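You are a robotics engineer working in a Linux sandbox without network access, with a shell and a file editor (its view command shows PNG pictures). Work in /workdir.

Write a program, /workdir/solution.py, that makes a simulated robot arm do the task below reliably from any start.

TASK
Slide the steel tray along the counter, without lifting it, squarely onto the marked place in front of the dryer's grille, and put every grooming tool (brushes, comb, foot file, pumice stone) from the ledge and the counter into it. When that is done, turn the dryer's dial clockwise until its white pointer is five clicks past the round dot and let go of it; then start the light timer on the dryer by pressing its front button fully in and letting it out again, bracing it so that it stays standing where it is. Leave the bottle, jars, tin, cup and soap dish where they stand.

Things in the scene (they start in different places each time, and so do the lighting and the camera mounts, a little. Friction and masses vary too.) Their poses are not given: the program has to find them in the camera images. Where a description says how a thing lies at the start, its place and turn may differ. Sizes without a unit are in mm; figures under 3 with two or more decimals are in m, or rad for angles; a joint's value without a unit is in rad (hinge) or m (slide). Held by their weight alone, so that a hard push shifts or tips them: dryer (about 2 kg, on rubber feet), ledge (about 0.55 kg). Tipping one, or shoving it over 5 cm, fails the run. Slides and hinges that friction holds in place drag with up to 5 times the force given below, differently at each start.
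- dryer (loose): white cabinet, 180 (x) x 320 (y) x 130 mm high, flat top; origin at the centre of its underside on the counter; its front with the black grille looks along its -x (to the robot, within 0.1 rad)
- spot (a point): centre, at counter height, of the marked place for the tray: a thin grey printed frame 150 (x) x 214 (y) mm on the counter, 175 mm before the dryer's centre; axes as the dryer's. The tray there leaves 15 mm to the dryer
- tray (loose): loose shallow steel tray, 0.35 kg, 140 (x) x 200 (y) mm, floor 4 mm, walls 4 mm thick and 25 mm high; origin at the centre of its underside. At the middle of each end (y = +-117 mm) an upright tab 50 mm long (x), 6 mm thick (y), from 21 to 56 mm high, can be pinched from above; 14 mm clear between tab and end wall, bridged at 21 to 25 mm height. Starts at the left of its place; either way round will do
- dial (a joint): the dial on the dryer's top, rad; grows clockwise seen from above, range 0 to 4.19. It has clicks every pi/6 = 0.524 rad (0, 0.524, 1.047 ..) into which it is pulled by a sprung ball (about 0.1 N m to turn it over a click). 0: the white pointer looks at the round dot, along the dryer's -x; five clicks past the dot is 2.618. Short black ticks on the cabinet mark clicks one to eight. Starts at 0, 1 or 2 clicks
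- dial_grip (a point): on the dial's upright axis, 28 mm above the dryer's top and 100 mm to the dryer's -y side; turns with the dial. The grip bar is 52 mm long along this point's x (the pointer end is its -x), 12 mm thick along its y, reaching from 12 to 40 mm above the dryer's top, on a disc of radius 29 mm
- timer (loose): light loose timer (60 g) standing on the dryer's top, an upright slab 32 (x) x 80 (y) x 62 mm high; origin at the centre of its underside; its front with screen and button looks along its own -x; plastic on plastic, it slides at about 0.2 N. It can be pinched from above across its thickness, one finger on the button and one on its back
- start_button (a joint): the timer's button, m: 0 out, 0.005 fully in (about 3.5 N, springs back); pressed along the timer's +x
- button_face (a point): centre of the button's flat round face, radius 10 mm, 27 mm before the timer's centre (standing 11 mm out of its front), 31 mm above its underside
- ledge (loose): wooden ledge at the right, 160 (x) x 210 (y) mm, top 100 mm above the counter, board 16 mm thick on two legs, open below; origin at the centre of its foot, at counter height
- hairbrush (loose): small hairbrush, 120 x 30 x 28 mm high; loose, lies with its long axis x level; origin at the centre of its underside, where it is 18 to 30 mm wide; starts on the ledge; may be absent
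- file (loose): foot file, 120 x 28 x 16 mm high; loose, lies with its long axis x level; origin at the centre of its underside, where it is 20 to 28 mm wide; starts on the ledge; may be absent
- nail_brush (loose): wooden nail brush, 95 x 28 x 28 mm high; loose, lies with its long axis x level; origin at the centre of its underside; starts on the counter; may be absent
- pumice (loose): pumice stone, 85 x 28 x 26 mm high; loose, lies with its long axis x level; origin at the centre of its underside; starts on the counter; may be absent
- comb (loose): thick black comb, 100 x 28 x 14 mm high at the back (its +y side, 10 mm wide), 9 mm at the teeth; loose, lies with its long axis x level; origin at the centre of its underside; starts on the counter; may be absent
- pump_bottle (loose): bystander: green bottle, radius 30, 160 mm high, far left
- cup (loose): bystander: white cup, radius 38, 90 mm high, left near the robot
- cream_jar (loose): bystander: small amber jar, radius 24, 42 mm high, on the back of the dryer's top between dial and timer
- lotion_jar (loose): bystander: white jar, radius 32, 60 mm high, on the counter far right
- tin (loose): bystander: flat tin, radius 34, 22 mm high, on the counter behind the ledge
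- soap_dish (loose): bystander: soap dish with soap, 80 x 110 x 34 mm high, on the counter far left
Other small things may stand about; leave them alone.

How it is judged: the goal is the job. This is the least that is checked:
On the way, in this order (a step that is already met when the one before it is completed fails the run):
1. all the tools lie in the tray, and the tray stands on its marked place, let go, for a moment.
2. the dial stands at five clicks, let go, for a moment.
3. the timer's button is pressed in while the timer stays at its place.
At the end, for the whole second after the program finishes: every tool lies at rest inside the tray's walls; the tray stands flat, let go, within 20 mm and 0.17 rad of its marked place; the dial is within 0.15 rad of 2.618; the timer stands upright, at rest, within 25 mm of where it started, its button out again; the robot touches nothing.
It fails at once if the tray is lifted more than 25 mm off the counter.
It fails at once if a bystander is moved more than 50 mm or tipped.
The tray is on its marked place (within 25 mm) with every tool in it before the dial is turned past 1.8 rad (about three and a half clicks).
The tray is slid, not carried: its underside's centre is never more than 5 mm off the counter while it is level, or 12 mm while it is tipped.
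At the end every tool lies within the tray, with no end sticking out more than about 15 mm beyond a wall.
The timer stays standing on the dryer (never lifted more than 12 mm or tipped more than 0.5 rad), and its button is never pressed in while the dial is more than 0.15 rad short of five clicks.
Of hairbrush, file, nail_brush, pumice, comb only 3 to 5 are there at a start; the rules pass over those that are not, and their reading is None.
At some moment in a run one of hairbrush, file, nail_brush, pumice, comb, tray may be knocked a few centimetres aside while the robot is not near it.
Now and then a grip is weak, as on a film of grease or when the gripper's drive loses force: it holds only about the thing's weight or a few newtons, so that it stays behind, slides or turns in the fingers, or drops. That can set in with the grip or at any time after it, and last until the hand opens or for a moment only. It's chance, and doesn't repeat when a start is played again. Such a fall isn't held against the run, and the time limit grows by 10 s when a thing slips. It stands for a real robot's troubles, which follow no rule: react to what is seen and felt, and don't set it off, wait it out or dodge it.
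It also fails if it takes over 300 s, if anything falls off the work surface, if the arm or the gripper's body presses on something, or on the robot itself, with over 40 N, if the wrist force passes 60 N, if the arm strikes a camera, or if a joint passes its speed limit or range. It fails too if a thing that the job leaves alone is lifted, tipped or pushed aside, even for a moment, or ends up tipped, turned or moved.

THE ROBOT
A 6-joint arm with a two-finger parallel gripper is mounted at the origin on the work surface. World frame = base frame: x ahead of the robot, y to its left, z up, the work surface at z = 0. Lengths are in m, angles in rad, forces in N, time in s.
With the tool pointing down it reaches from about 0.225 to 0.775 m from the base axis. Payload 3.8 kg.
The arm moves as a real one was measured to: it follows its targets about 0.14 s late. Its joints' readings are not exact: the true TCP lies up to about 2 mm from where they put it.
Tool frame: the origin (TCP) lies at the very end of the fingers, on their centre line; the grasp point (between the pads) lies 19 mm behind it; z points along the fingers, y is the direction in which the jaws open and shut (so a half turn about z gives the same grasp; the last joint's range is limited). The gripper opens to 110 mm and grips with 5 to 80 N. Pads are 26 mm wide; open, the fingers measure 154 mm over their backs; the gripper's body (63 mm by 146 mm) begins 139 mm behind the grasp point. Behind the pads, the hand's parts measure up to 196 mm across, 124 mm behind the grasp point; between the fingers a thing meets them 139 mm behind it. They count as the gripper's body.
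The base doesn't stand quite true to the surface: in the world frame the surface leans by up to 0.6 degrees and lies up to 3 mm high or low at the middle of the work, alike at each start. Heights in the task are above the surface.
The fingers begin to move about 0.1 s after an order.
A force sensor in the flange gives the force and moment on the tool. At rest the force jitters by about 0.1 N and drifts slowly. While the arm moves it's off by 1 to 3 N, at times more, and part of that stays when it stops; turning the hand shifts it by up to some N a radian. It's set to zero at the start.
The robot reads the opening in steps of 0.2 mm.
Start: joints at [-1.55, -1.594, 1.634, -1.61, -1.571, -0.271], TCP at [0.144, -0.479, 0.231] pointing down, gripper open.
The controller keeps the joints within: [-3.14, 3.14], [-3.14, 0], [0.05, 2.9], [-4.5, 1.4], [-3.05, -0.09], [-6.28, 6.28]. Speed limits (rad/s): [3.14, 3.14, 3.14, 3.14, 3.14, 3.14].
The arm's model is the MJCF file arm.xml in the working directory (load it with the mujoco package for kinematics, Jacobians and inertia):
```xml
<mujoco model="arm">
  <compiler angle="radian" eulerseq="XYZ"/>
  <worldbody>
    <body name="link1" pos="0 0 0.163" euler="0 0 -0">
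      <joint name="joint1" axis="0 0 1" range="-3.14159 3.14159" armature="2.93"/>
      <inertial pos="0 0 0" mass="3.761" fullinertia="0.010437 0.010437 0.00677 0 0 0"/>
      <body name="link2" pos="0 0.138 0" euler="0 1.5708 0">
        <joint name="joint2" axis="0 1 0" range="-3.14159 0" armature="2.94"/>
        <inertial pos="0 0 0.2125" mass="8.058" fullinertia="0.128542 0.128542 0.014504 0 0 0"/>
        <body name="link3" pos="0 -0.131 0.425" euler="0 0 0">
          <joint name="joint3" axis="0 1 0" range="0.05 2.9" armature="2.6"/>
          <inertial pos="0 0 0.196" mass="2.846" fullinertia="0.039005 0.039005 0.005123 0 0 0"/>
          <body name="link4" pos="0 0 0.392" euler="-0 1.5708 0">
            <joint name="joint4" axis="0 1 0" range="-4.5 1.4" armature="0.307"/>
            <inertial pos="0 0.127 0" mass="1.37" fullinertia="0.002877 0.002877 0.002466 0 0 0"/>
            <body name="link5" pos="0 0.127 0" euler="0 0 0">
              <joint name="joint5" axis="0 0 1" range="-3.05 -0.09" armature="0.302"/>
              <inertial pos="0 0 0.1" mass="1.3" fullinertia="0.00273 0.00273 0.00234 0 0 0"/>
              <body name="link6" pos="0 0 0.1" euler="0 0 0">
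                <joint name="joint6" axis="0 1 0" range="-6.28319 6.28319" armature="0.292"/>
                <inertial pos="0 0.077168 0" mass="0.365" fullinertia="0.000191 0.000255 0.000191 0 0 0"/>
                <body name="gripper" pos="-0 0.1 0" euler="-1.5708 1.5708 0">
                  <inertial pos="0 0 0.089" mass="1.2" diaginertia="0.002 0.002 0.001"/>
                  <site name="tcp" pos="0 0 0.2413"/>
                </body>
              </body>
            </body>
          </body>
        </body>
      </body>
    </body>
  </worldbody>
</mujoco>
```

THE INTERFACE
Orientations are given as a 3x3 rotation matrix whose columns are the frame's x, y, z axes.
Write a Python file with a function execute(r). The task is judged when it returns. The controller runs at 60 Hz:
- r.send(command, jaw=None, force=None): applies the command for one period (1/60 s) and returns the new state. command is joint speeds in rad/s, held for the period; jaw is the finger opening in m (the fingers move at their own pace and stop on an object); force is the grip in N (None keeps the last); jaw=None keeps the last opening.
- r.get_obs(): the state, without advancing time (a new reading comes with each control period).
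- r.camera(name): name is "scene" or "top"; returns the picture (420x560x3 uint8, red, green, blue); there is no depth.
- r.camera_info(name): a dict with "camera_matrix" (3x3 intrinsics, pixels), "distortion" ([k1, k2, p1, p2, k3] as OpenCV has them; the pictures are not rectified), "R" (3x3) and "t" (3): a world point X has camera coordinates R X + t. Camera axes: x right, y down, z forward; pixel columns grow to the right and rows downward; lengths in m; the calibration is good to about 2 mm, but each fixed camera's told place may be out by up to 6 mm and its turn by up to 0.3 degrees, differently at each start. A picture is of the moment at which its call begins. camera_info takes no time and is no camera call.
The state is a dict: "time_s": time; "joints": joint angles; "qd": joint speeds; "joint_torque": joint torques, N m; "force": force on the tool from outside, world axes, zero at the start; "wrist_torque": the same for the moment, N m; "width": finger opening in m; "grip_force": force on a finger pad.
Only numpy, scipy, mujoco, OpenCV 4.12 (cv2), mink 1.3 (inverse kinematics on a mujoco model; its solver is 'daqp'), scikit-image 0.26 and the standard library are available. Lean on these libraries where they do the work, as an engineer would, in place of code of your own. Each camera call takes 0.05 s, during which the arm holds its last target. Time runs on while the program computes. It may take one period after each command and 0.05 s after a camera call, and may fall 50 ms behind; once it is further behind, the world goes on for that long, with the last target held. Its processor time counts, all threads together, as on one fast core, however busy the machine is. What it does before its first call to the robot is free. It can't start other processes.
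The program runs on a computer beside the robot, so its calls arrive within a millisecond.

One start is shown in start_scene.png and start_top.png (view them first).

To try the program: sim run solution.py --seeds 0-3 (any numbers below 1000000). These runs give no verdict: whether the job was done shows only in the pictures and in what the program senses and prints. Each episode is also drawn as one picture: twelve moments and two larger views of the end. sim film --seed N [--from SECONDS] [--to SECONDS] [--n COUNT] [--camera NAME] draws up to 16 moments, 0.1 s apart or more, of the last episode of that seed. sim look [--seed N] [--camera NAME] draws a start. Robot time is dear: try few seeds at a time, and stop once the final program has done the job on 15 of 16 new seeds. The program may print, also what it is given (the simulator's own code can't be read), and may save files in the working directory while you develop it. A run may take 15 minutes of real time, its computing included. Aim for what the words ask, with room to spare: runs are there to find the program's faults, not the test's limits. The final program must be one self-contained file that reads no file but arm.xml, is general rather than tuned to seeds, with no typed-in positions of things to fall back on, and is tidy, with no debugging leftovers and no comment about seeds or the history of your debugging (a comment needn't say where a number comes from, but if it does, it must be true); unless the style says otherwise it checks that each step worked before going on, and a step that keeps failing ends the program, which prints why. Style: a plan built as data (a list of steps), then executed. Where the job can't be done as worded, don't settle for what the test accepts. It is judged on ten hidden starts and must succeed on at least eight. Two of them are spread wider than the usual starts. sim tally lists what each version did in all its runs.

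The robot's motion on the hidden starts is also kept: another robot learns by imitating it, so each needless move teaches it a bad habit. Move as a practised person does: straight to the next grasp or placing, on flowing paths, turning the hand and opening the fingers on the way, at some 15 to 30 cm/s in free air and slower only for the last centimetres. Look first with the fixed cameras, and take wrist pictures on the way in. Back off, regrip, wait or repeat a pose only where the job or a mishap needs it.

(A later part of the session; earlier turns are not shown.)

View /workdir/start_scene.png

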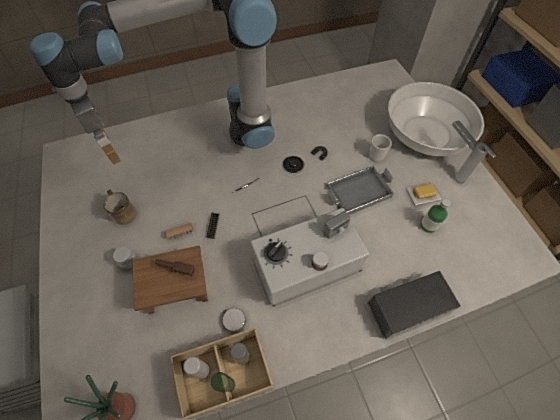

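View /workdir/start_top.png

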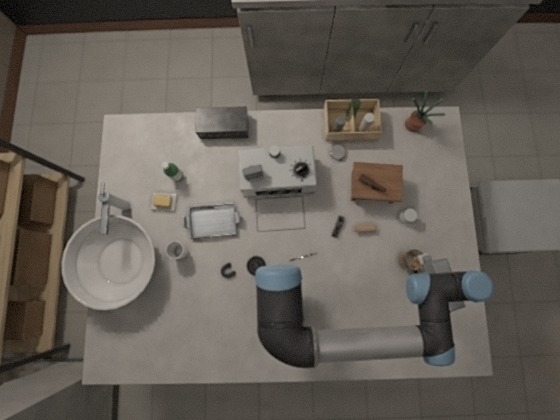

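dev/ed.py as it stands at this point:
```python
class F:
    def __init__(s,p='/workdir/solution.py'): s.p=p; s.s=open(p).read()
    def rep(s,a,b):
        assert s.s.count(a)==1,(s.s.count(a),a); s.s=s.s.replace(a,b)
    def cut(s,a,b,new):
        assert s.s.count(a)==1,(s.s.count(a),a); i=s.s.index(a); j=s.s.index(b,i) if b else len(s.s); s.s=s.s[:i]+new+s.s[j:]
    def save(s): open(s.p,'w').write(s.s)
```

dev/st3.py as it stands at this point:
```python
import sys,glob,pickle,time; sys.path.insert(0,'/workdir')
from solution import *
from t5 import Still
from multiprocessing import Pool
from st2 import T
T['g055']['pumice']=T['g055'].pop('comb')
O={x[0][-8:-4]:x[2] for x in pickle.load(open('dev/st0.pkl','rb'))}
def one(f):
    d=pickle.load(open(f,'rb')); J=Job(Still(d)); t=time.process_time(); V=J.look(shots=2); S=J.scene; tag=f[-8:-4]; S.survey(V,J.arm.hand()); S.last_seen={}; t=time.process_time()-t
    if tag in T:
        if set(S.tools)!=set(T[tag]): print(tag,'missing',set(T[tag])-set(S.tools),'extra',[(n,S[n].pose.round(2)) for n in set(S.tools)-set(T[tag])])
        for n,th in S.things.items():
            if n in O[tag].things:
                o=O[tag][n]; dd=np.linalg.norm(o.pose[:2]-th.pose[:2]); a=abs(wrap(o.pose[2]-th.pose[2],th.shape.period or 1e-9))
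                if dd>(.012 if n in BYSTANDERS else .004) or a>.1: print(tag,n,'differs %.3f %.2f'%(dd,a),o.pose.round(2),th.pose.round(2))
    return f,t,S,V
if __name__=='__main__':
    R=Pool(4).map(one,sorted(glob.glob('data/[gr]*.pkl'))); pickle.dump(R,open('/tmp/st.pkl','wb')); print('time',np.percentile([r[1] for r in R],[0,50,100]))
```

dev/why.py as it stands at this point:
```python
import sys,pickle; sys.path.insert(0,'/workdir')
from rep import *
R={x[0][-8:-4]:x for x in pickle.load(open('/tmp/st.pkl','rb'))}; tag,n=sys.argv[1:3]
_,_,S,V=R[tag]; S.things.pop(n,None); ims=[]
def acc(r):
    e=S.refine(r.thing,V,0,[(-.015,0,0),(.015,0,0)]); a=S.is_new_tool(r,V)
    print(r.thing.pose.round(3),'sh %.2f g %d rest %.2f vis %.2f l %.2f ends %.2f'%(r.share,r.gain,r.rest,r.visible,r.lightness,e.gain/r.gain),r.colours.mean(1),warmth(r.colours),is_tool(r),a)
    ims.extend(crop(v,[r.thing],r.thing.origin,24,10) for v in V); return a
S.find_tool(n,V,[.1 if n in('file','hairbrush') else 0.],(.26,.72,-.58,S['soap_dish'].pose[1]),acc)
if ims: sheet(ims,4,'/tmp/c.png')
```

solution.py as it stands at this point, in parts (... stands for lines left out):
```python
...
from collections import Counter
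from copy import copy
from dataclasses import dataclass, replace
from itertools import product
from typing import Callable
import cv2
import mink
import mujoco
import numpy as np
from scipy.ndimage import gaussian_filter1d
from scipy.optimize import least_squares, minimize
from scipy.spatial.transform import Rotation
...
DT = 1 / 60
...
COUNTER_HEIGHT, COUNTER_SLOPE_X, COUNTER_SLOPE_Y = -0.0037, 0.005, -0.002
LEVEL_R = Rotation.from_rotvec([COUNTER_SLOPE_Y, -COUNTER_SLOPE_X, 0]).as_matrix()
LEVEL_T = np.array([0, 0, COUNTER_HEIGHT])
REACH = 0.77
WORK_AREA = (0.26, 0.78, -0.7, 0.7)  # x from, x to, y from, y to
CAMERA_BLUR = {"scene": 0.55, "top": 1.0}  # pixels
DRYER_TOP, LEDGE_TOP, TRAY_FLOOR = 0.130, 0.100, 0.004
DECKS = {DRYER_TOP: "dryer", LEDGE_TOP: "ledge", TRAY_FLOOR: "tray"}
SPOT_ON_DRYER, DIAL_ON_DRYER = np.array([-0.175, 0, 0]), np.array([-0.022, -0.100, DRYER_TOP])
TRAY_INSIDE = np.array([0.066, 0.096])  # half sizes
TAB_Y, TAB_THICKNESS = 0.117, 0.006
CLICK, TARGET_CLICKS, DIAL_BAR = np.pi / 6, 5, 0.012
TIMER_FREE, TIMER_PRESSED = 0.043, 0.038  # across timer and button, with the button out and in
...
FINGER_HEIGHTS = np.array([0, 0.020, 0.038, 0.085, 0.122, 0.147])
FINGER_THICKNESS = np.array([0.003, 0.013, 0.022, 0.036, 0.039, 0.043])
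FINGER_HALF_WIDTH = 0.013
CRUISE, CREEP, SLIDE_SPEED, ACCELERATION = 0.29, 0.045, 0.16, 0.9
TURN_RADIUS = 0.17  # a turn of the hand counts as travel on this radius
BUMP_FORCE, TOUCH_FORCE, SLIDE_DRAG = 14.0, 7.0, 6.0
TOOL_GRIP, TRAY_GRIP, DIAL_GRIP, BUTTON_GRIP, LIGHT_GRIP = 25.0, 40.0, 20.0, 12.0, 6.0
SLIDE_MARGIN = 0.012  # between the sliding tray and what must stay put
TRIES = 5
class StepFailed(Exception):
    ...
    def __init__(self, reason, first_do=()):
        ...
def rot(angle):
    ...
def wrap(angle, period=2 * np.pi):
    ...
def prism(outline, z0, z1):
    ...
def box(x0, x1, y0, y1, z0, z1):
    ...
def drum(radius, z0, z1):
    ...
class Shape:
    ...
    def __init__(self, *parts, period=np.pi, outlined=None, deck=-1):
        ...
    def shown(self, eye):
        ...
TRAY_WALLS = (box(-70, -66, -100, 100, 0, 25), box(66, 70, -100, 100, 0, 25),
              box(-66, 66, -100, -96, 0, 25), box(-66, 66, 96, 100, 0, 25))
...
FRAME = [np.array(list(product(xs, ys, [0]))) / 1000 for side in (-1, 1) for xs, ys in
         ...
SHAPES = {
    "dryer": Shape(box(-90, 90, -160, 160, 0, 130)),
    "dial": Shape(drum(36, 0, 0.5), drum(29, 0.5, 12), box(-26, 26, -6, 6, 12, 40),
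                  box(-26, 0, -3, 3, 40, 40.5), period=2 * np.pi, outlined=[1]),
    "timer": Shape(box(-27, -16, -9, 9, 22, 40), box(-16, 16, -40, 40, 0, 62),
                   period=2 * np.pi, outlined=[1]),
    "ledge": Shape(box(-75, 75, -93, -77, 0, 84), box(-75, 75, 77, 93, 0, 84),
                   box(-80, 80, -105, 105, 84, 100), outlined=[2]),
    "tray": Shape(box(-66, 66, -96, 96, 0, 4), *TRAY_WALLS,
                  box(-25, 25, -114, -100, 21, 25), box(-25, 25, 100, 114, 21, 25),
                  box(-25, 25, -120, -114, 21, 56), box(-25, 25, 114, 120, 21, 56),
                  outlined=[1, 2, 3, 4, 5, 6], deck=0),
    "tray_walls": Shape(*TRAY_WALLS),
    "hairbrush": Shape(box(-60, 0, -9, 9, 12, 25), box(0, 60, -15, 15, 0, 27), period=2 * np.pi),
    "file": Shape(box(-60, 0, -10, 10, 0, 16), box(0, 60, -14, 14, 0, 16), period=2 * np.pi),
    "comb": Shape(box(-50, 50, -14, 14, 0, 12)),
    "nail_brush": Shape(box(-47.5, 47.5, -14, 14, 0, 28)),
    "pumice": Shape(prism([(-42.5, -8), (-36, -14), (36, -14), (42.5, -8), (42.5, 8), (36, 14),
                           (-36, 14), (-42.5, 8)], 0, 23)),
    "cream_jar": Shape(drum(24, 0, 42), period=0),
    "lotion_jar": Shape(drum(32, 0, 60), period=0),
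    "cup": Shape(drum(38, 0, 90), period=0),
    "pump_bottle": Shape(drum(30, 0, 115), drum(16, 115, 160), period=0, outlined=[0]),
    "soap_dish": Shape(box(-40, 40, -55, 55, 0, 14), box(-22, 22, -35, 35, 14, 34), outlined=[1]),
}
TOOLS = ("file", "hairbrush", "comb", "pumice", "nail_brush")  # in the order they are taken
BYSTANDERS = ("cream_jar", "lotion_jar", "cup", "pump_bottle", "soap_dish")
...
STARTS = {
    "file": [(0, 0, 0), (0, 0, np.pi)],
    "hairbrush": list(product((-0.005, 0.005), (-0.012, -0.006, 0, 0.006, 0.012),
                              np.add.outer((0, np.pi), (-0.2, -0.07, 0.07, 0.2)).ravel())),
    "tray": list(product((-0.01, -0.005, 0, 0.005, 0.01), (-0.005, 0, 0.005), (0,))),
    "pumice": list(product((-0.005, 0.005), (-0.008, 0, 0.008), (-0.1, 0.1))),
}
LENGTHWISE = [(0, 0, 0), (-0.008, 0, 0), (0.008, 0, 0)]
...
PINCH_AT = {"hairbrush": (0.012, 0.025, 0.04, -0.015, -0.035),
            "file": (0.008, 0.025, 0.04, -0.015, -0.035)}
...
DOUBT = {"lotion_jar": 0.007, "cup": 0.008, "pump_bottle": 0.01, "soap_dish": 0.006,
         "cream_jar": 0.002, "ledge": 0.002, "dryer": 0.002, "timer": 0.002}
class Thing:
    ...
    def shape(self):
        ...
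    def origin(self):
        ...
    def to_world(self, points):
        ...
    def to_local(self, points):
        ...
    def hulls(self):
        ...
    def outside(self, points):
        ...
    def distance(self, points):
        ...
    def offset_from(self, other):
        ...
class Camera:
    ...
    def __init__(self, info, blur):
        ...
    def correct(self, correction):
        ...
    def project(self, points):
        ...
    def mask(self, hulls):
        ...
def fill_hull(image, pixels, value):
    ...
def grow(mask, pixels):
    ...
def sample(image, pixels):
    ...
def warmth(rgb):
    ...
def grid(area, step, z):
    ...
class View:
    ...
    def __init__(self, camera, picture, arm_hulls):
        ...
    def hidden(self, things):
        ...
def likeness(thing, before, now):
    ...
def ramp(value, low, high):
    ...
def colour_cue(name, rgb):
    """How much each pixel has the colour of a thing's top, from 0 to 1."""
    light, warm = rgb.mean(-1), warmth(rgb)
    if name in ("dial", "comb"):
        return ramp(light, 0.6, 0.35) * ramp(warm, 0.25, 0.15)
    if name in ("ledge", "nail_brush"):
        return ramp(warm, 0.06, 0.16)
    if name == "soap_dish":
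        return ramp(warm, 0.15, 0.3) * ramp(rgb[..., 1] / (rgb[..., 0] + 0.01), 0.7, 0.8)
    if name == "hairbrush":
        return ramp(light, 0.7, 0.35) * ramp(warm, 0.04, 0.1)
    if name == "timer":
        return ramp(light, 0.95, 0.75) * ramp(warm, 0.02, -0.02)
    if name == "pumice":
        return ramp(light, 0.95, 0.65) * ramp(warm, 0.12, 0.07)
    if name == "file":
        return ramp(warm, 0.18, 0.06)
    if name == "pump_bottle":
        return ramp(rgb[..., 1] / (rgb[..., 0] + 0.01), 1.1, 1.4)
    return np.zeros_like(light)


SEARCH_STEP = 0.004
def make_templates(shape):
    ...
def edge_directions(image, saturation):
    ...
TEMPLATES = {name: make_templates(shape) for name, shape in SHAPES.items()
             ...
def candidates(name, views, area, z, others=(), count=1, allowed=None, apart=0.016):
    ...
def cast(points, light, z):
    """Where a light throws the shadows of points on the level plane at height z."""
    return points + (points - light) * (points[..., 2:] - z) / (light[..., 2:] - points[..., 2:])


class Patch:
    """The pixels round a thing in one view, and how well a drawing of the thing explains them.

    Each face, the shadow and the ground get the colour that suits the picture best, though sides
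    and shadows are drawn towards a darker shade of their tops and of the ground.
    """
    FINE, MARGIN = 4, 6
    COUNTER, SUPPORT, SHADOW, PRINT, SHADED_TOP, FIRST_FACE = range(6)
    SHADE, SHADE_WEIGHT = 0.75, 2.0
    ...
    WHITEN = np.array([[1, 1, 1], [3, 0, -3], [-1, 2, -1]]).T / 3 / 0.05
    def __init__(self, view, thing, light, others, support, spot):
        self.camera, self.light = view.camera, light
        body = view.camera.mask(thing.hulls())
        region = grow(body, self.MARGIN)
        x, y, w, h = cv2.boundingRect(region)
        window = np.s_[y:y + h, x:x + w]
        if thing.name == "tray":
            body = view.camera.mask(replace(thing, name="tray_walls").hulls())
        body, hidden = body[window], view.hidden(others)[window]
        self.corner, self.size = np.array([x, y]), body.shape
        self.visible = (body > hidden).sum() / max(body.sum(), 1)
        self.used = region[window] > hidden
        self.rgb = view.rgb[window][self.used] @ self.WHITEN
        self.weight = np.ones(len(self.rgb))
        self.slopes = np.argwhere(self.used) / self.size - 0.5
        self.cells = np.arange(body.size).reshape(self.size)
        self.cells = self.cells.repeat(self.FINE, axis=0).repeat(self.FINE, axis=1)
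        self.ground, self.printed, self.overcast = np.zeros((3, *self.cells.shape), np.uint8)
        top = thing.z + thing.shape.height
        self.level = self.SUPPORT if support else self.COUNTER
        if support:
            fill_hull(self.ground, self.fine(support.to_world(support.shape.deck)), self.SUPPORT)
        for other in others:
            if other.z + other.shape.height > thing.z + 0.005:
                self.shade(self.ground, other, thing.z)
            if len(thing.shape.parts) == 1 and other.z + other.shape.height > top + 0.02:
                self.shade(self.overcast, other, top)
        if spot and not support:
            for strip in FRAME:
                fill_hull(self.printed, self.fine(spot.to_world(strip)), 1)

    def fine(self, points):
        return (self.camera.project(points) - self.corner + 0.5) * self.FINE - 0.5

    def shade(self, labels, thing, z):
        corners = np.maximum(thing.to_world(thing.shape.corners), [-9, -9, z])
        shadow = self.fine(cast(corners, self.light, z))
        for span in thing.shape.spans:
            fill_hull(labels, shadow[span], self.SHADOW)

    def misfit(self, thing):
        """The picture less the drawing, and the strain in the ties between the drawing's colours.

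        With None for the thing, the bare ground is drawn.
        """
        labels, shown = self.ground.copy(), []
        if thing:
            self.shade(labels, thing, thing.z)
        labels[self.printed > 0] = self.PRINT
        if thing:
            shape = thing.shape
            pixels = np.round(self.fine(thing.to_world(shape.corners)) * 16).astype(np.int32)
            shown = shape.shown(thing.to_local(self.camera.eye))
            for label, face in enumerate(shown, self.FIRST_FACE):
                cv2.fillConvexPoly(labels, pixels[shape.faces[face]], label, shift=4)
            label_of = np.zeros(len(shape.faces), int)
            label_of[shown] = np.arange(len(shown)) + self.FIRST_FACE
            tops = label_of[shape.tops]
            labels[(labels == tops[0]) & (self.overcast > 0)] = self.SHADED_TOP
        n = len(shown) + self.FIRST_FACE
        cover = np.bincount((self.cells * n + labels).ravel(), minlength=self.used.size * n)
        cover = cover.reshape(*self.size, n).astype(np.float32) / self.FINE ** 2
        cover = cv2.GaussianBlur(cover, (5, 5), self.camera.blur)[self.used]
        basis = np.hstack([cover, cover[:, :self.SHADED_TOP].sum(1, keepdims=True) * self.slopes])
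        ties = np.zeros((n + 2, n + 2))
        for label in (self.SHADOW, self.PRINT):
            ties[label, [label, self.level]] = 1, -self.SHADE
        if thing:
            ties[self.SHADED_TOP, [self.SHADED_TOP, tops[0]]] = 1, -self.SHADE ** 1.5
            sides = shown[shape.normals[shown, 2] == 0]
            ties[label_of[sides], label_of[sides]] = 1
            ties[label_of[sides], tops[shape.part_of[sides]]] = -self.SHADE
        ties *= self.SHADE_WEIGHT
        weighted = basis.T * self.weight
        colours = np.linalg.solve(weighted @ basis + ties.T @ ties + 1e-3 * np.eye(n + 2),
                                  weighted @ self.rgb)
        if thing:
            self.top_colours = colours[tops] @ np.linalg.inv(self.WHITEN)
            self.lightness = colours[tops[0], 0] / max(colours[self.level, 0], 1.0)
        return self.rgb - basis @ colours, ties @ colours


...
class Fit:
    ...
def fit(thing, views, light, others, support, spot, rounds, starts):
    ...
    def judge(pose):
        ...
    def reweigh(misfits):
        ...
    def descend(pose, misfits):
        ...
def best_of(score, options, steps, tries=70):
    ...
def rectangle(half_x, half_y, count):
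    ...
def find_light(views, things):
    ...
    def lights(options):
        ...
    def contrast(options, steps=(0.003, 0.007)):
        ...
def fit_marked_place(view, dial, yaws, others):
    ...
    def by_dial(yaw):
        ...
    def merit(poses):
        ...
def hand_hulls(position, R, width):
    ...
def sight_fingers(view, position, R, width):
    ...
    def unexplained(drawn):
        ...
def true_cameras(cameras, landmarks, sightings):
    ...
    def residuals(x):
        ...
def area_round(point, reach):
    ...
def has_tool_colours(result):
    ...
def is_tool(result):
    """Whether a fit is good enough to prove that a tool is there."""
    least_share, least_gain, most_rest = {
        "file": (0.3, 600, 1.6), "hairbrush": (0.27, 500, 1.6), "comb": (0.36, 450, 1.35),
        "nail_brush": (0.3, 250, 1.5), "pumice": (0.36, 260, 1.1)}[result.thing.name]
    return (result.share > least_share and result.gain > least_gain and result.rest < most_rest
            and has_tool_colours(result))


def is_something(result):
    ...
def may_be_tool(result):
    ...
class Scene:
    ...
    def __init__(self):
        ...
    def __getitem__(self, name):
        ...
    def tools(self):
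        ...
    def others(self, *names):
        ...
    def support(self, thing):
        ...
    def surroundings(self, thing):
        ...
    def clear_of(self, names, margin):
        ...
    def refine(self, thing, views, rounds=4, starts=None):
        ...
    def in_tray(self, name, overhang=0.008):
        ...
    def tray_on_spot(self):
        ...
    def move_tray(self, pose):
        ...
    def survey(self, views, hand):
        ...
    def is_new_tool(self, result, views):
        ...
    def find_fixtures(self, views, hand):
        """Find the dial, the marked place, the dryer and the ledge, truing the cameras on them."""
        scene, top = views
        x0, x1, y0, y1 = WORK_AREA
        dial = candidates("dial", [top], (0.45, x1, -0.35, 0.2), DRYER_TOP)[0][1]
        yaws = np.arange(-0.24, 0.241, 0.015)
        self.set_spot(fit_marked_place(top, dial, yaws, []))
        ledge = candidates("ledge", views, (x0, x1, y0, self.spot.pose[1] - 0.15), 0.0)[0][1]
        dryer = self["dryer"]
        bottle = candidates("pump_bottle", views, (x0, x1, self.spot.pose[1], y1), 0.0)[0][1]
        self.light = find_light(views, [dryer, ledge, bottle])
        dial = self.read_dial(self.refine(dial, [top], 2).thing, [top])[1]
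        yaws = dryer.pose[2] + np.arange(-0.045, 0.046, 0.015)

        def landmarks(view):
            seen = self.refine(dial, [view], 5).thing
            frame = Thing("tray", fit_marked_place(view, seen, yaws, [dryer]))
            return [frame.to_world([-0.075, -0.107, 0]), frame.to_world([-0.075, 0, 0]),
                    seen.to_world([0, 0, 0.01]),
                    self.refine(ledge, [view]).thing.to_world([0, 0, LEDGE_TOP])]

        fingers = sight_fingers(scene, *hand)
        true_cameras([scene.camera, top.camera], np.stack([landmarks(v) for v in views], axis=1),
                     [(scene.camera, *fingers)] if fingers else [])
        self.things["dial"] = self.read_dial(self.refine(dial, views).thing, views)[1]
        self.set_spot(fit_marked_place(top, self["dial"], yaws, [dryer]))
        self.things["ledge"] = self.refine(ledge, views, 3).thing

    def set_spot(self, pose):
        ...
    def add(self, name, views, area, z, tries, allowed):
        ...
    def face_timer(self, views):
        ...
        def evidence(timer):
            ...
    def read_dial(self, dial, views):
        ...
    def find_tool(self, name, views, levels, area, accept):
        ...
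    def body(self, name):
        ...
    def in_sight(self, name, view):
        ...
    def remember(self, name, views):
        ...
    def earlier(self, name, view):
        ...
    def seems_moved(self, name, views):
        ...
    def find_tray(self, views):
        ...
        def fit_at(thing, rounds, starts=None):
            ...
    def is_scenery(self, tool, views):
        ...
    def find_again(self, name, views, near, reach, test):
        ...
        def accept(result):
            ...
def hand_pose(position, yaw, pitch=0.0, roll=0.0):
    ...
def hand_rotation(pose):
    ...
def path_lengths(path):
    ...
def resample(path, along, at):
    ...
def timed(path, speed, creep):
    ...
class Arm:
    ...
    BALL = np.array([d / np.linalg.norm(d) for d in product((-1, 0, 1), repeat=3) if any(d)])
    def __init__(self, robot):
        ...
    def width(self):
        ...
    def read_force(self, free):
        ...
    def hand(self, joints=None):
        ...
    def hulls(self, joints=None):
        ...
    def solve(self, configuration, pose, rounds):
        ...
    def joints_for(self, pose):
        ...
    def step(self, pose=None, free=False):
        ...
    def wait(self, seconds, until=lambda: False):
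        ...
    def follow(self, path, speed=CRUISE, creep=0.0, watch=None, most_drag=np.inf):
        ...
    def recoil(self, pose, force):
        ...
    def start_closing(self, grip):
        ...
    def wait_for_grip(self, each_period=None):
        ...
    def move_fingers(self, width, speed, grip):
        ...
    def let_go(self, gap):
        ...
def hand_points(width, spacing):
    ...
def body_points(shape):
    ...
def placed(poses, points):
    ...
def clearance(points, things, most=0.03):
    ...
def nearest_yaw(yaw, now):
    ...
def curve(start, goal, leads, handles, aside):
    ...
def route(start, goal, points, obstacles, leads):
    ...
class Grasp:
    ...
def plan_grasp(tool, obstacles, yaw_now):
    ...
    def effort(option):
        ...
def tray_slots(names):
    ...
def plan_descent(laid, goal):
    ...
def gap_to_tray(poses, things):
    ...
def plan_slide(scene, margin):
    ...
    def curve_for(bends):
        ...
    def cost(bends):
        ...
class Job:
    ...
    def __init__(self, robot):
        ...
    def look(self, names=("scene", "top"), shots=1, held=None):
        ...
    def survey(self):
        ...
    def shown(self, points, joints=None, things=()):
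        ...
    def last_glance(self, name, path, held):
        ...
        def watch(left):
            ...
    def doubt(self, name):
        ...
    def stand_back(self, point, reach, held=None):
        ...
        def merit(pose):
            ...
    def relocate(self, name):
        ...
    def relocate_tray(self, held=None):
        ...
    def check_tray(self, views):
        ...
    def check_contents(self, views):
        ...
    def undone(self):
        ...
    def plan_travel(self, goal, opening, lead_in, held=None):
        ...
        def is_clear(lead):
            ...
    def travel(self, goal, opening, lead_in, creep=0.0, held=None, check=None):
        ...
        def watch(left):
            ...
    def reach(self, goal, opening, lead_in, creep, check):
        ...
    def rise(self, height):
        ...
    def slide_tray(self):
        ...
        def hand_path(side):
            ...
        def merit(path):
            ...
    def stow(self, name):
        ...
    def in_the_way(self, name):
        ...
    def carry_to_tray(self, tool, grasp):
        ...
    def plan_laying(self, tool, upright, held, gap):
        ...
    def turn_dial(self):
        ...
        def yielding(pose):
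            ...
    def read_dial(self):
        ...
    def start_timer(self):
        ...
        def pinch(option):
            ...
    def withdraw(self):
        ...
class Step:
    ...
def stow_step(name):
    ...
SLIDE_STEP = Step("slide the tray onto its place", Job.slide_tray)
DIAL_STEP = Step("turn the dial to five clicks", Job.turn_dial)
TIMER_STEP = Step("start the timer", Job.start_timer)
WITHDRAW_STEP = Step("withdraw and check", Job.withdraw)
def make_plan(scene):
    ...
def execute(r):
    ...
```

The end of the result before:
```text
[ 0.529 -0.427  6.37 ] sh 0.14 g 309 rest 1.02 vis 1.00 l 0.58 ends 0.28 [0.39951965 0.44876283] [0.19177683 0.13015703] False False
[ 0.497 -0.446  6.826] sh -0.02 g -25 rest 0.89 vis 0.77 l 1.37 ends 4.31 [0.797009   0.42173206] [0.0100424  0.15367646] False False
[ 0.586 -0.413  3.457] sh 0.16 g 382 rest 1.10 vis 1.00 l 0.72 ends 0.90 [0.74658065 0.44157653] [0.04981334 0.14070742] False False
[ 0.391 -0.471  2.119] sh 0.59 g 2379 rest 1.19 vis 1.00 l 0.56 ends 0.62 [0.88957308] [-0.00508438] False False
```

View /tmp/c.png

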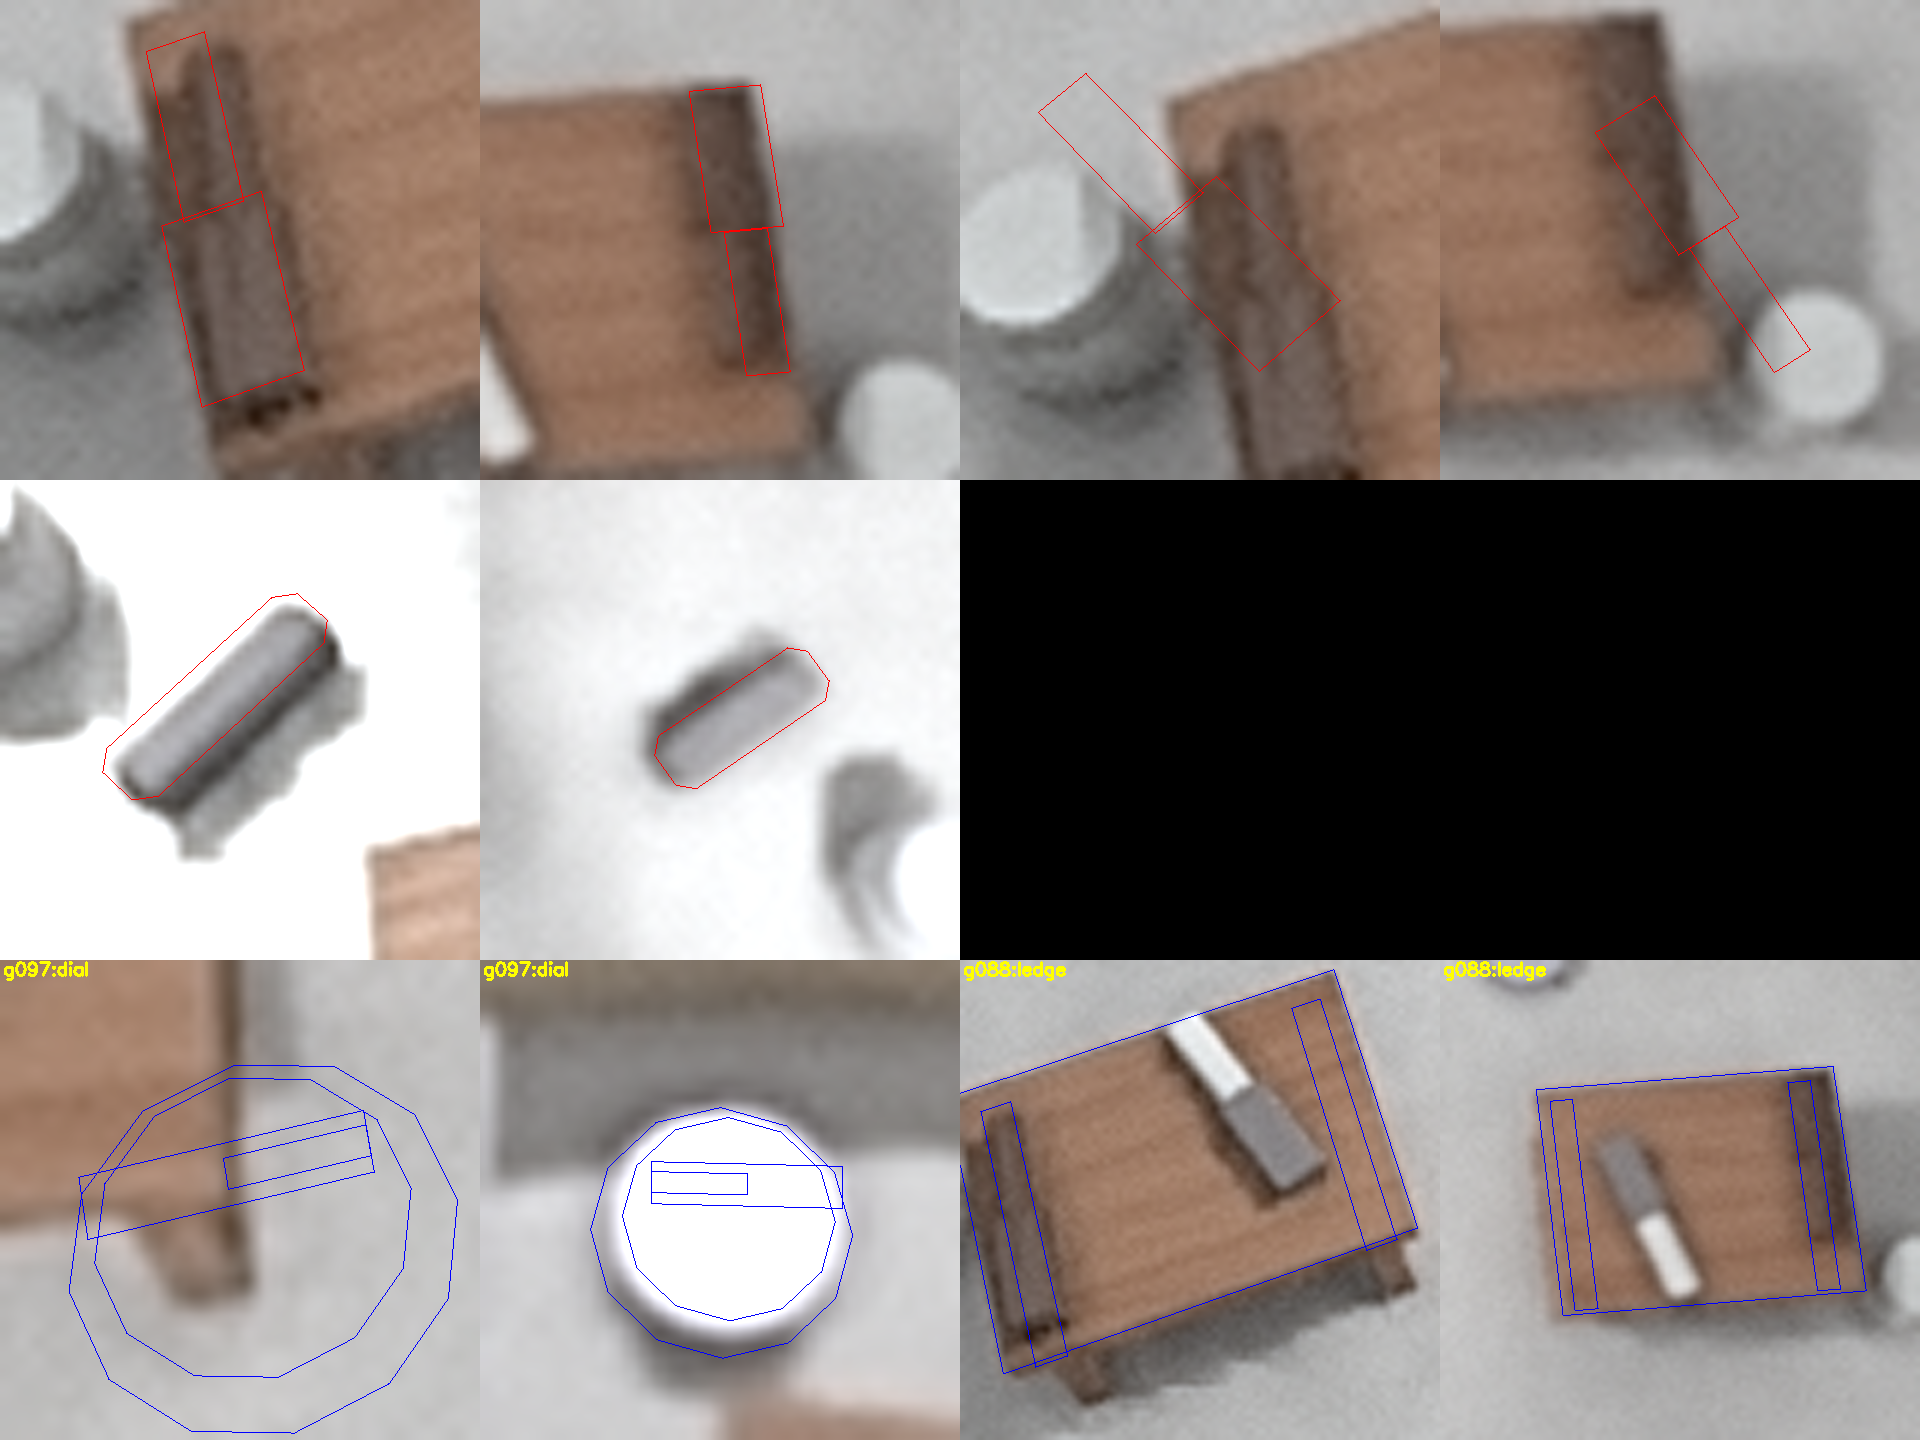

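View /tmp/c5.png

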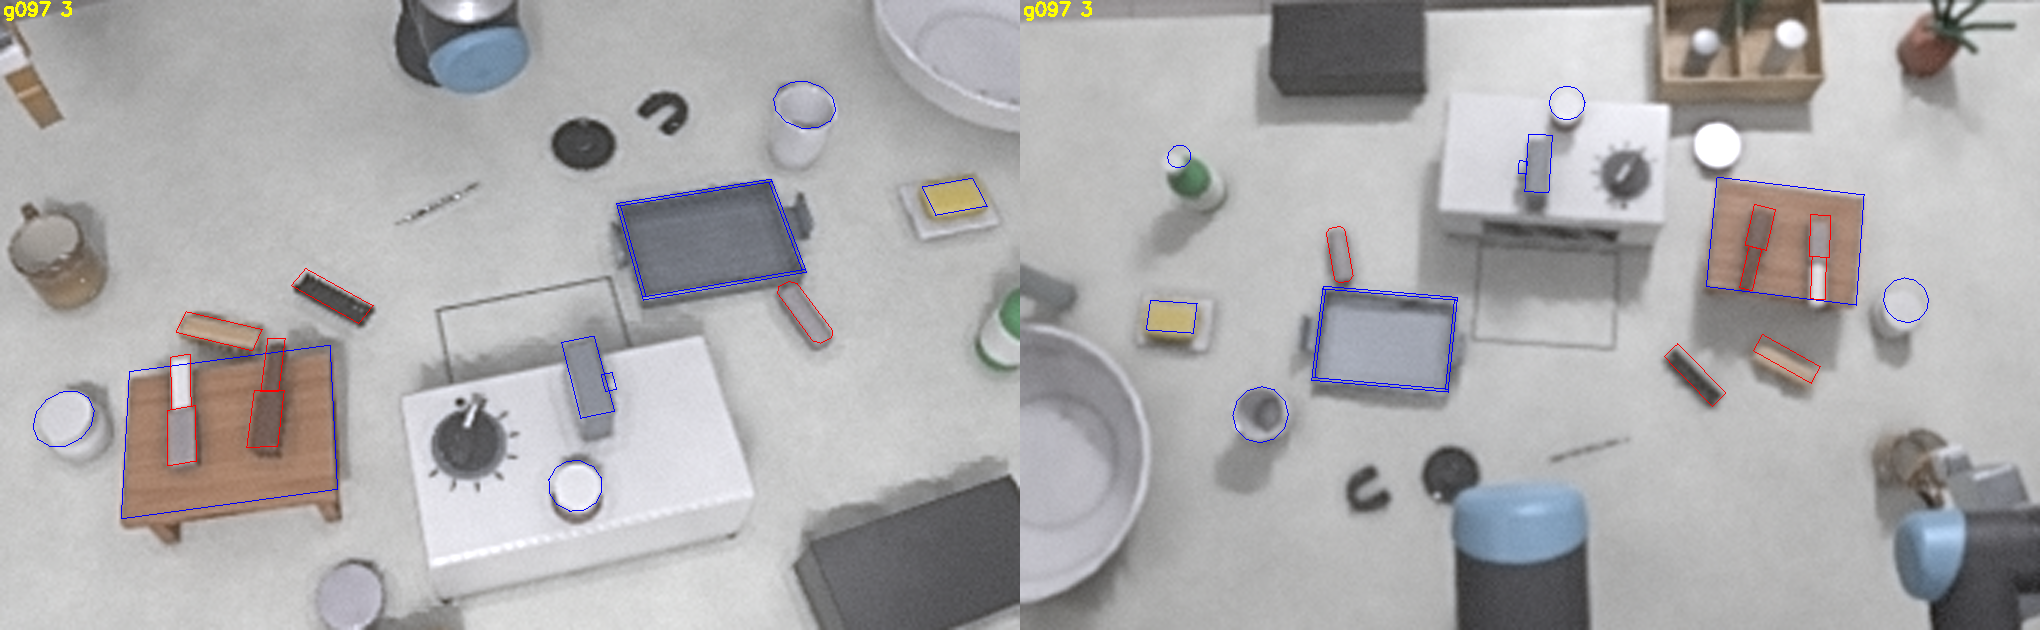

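```bash
cd /workdir && export OPENBLAS_NUM_THREADS=1 OMP_NUM_THREADS=1; cp /tmp/st.pkl dev/st1.pkl; cd dev; cat > e18.py <<'E'
from ed import F
f=F()
R=f.rep
f.cut('''        self.ground, self.printed, self.overcast =''','''    def fine(self''','''        self.ground, self.beyond, self.overcast = np.zeros((3, *self.cells.shape), np.uint8)
        if support:
            self.beyond[:] = self.BEYOND
            self.shade(self.beyond, support, 0.0, self.MARKED)
            fill_hull(self.beyond, self.fine(support.to_world(support.shape.deck)), 0)
        elif spot:
            for strip in FRAME:
                fill_hull(self.beyond, self.fine(spot.to_world(strip)), self.MARKED)
        self.level = self.BEYOND if support else self.GROUND
        top = thing.z + thing.shape.height
        for other in others:
            if other.z + other.shape.height > thing.z + 0.005:
                self.shade(self.ground, other, thing.z)
            if len(thing.shape.parts) == 1 and other.z + other.shape.height > top + 0.02:
                self.shade(self.overcast, other, top)

''')
R("self.level = self.BEYOND if","self.counter = self.BEYOND if")
R("    COUNTER, SUPPORT, SHADOW, PRINT, SHADED_TOP, FIRST_FACE = range(6)\n","""    # BEYOND: the counter beyond a support's edge; MARKED: print on it, or the support's shadow.
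    GROUND, BEYOND, SHADOW, MARKED, SHADED_TOP, FIRST_FACE = range(6)
""")
R("def shade(self, labels, thing, z):","def shade(self, labels, thing, z, label=SHADOW):")
R("fill_hull(labels, shadow[span], self.SHADOW)","fill_hull(labels, shadow[span], label)")
R("        labels[self.printed > 0] = self.PRINT\n","        np.copyto(labels, self.beyond, where=self.beyond > 0)\n")
R('''        for label in (self.SHADOW, self.PRINT):
            ties[label, [label, self.level]] = 1, -self.SHADE
''','''        ties[self.SHADOW, [self.SHADOW, self.GROUND]] = 1, -self.SHADE
        ties[self.MARKED, [self.MARKED, self.counter]] = 1, -self.SHADE
''')
R("colours[self.level, 0]","colours[self.GROUND, 0]")
R('''    return (result.share > least_share and result.gain > least_gain and result.rest < most_rest
            and has_tool_colours(result))''','''    return (result.share > least_share and result.gain > least_gain and has_tool_colours(result)
            and (result.rest < most_rest or result.share > 0.52))''')
R('''candidates("dial", [top], (0.45''','''candidates("dial", views, (0.45''')
R('''    if name in ("dial", "comb"):
        return ramp(light, 0.6, 0.35) * ramp(warm, 0.25, 0.15)
''','''    if name in ("dial", "comb"):
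        return ramp(light, 0.85 if name == "dial" else 0.6, 0.35) * ramp(warm, 0.25, 0.15)
''')
f.save()
E
python e18.py; cd ..; python - <<'E'
import re
s=open('dev/st3.py').read()
s=s.replace("def one(f):","""for x in pickle.load(open('dev/st1.pkl','rb')):
    t=x[0][-8:-4]; O[t]=x[2]; T[t]={n:x[2][n].pose[:2] for n in x[2].tools}
T['g088']['hairbrush']=0; T['g107']['pumice']=0
def one(f):""",1)
open('dev/st3.py','w').write(s)
E
python dev/st3.py; python dev/why.py g088 hairbrush; cat > /tmp/mg.py <<'E'
import sys,pickle; sys.path.insert(0,'/workdir')
from solution import *
R=pickle.load(open('/tmp/st.pkl','rb')); x0,x1,y0,y1=WORK_AREA
for n,ar,z,known in(('dial',(.45,x1,-.35,.2),.13,[]),('ledge',(x0,x1,y0,-.15),0,[]),('pump_bottle',(x0,x1,0,y1),0,[]),('tray',(x0,x1,.05,y1),0,['dryer']),('soap_dish',(x0,x1,.05,y1),0,['dryer','tray','pump_bottle']),('cup',(.16,.45,.17,y1),0,['dryer','tray','pump_bottle','soap_dish'])):
    o=[]
    for f,_,S,V in R:
        c=candidates(n,V,ar,z,[S[k] for k in known],2,S.clear_of(known,.02) if known else None,.06); o.append((round(float(c[1][0]/c[0][0]),2),f[-8:-4]))
    print(n,sorted(o)[-5:])
for n in TOOLS:
    o=sorted((round(r.share,2),int(r.gain),round(r.rest,2),f[-8:-4]) for f,_,S,V in R if n in S.things for r in[S.refine(S[n],V,0)]); print(n,[tuple(map(str,x)) for x in o[:4]],'gain',sorted(x[1] for x in o)[:3],'rest',sorted(float(x[2]) for x in o)[-3:])
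print(Counter(x[2].clicks for x in R))
E
python /tmp/mg.py
```

```text
g032 hairbrush differs 0.005 0.00 [ 0.62 -0.35  0.27] [ 0.61 -0.35  0.27]
g074 hairbrush differs 0.005 0.00 [ 0.49 -0.26  6.35] [ 0.48 -0.26  6.35]
g097 dryer differs 0.133 0.04 [ 0.69 -0.17 -0.05] [ 0.67 -0.03 -0.09]
g097 dial differs 0.132 1.01 [ 0.66 -0.26 -1.62] [ 0.63 -0.13 -0.61]
g097 ledge differs 0.005 0.00 [ 0.54 -0.36  2.99] [ 0.54 -0.36  2.99]
g093 hairbrush differs 0.007 0.02 [ 0.52 -0.35  5.52] [ 0.52 -0.35  5.54]
3473 hairbrush differs 0.004 0.00 [ 0.63 -0.33  0.22] [ 0.63 -0.33  0.21]
5740 pumice differs 0.016 0.04 [ 0.39 -0.18 -0.11] [ 0.38 -0.17 -0.07]
6659 pump_bottle differs 0.019 0.00 [0.58 0.44 0.  ] [0.59 0.43 0.  ]
time [2.58096466 2.98389749 3.99570611]
[ 0.531 -0.418  6.281] sh 0.34 g 665 rest 0.68 vis 1.00 l 0.74 ends 0.56 [0.46524333 0.4518438 ] [0.1809922  0.14451522] True True
dial [(0.52, 'g011'), (0.52, 'g073'), (0.53, 'g046'), (0.53, 'g048'), (0.59, 'g051')]
ledge [(0.69, 'g109'), (0.69, 'g111'), (0.7, 'g013'), (0.73, '9569'), (0.73, 'g004')]
pump_bottle [(0.66, 'g102'), (0.73, 'g082'), (0.74, 'g041'), (0.77, '4623'), (0.77, 'g104')]
tray [(0.73, 'g060'), (0.76, 'g082'), (0.78, 'g096'), (0.78, 'g100'), (0.79, 'g006')]
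soap_dish [(0.47, 'g016'), (0.48, 'g044'), (0.48, 'g101'), (0.52, 'g049'), (0.53, 'g063')]
cup [(0.76, 'g037'), (0.77, 'g062'), (0.78, '3473'), (0.78, 'g073'), (0.83, 'g088')]
file [('0.46', '1032', '0.72', 'g057'), ('0.47', '1848', '1.07', '8228'), ('0.48', '2067', '1.14', 'g013'), ('0.49', '1565', '0.86', 'g078')] gain [1032, 1375, 1382] rest [1.07, 1.07, 1.14]
hairbrush [('0.34', '655', '0.67', 'g088'), ('0.35', '1240', '1.16', 'g033'), ('0.41', '502', '0.44', 'g016'), ('0.43', '716', '0.47', 'g004')] gain [502, 655, 716] rest [0.82, 1.16, 1.26]
comb [('0.54', '1666', '0.98', 'g000'), ('0.54', '1672', '0.98', '6010'), ('0.55', '1832', '1.09', 'g009'), ('0.57', '1737', '0.87', '4623')] gain [1079, 1257, 1387] rest [0.98, 1.03, 1.09]
pumice [('0.44', '278', '0.58', 'g036'), ('0.48', '1047', '0.86', 'g001'), ('0.5', '711', '0.54', '2541'), ('0.5', '870', '0.69', 'g091')] gain [278, 606, 708] rest [0.9, 0.92, 1.21]
nail_brush [('0.39', '713', '0.84', 'g050'), ('0.47', '1522', '1.31', 'g003'), ('0.48', '1024', '0.75', 'g014'), ('0.5', '1552', '1.21', '4347')] gain [535, 713, 799] rest [0.93, 1.21, 1.31]
Counter({1: 49, 2: 36, 0: 27})
```

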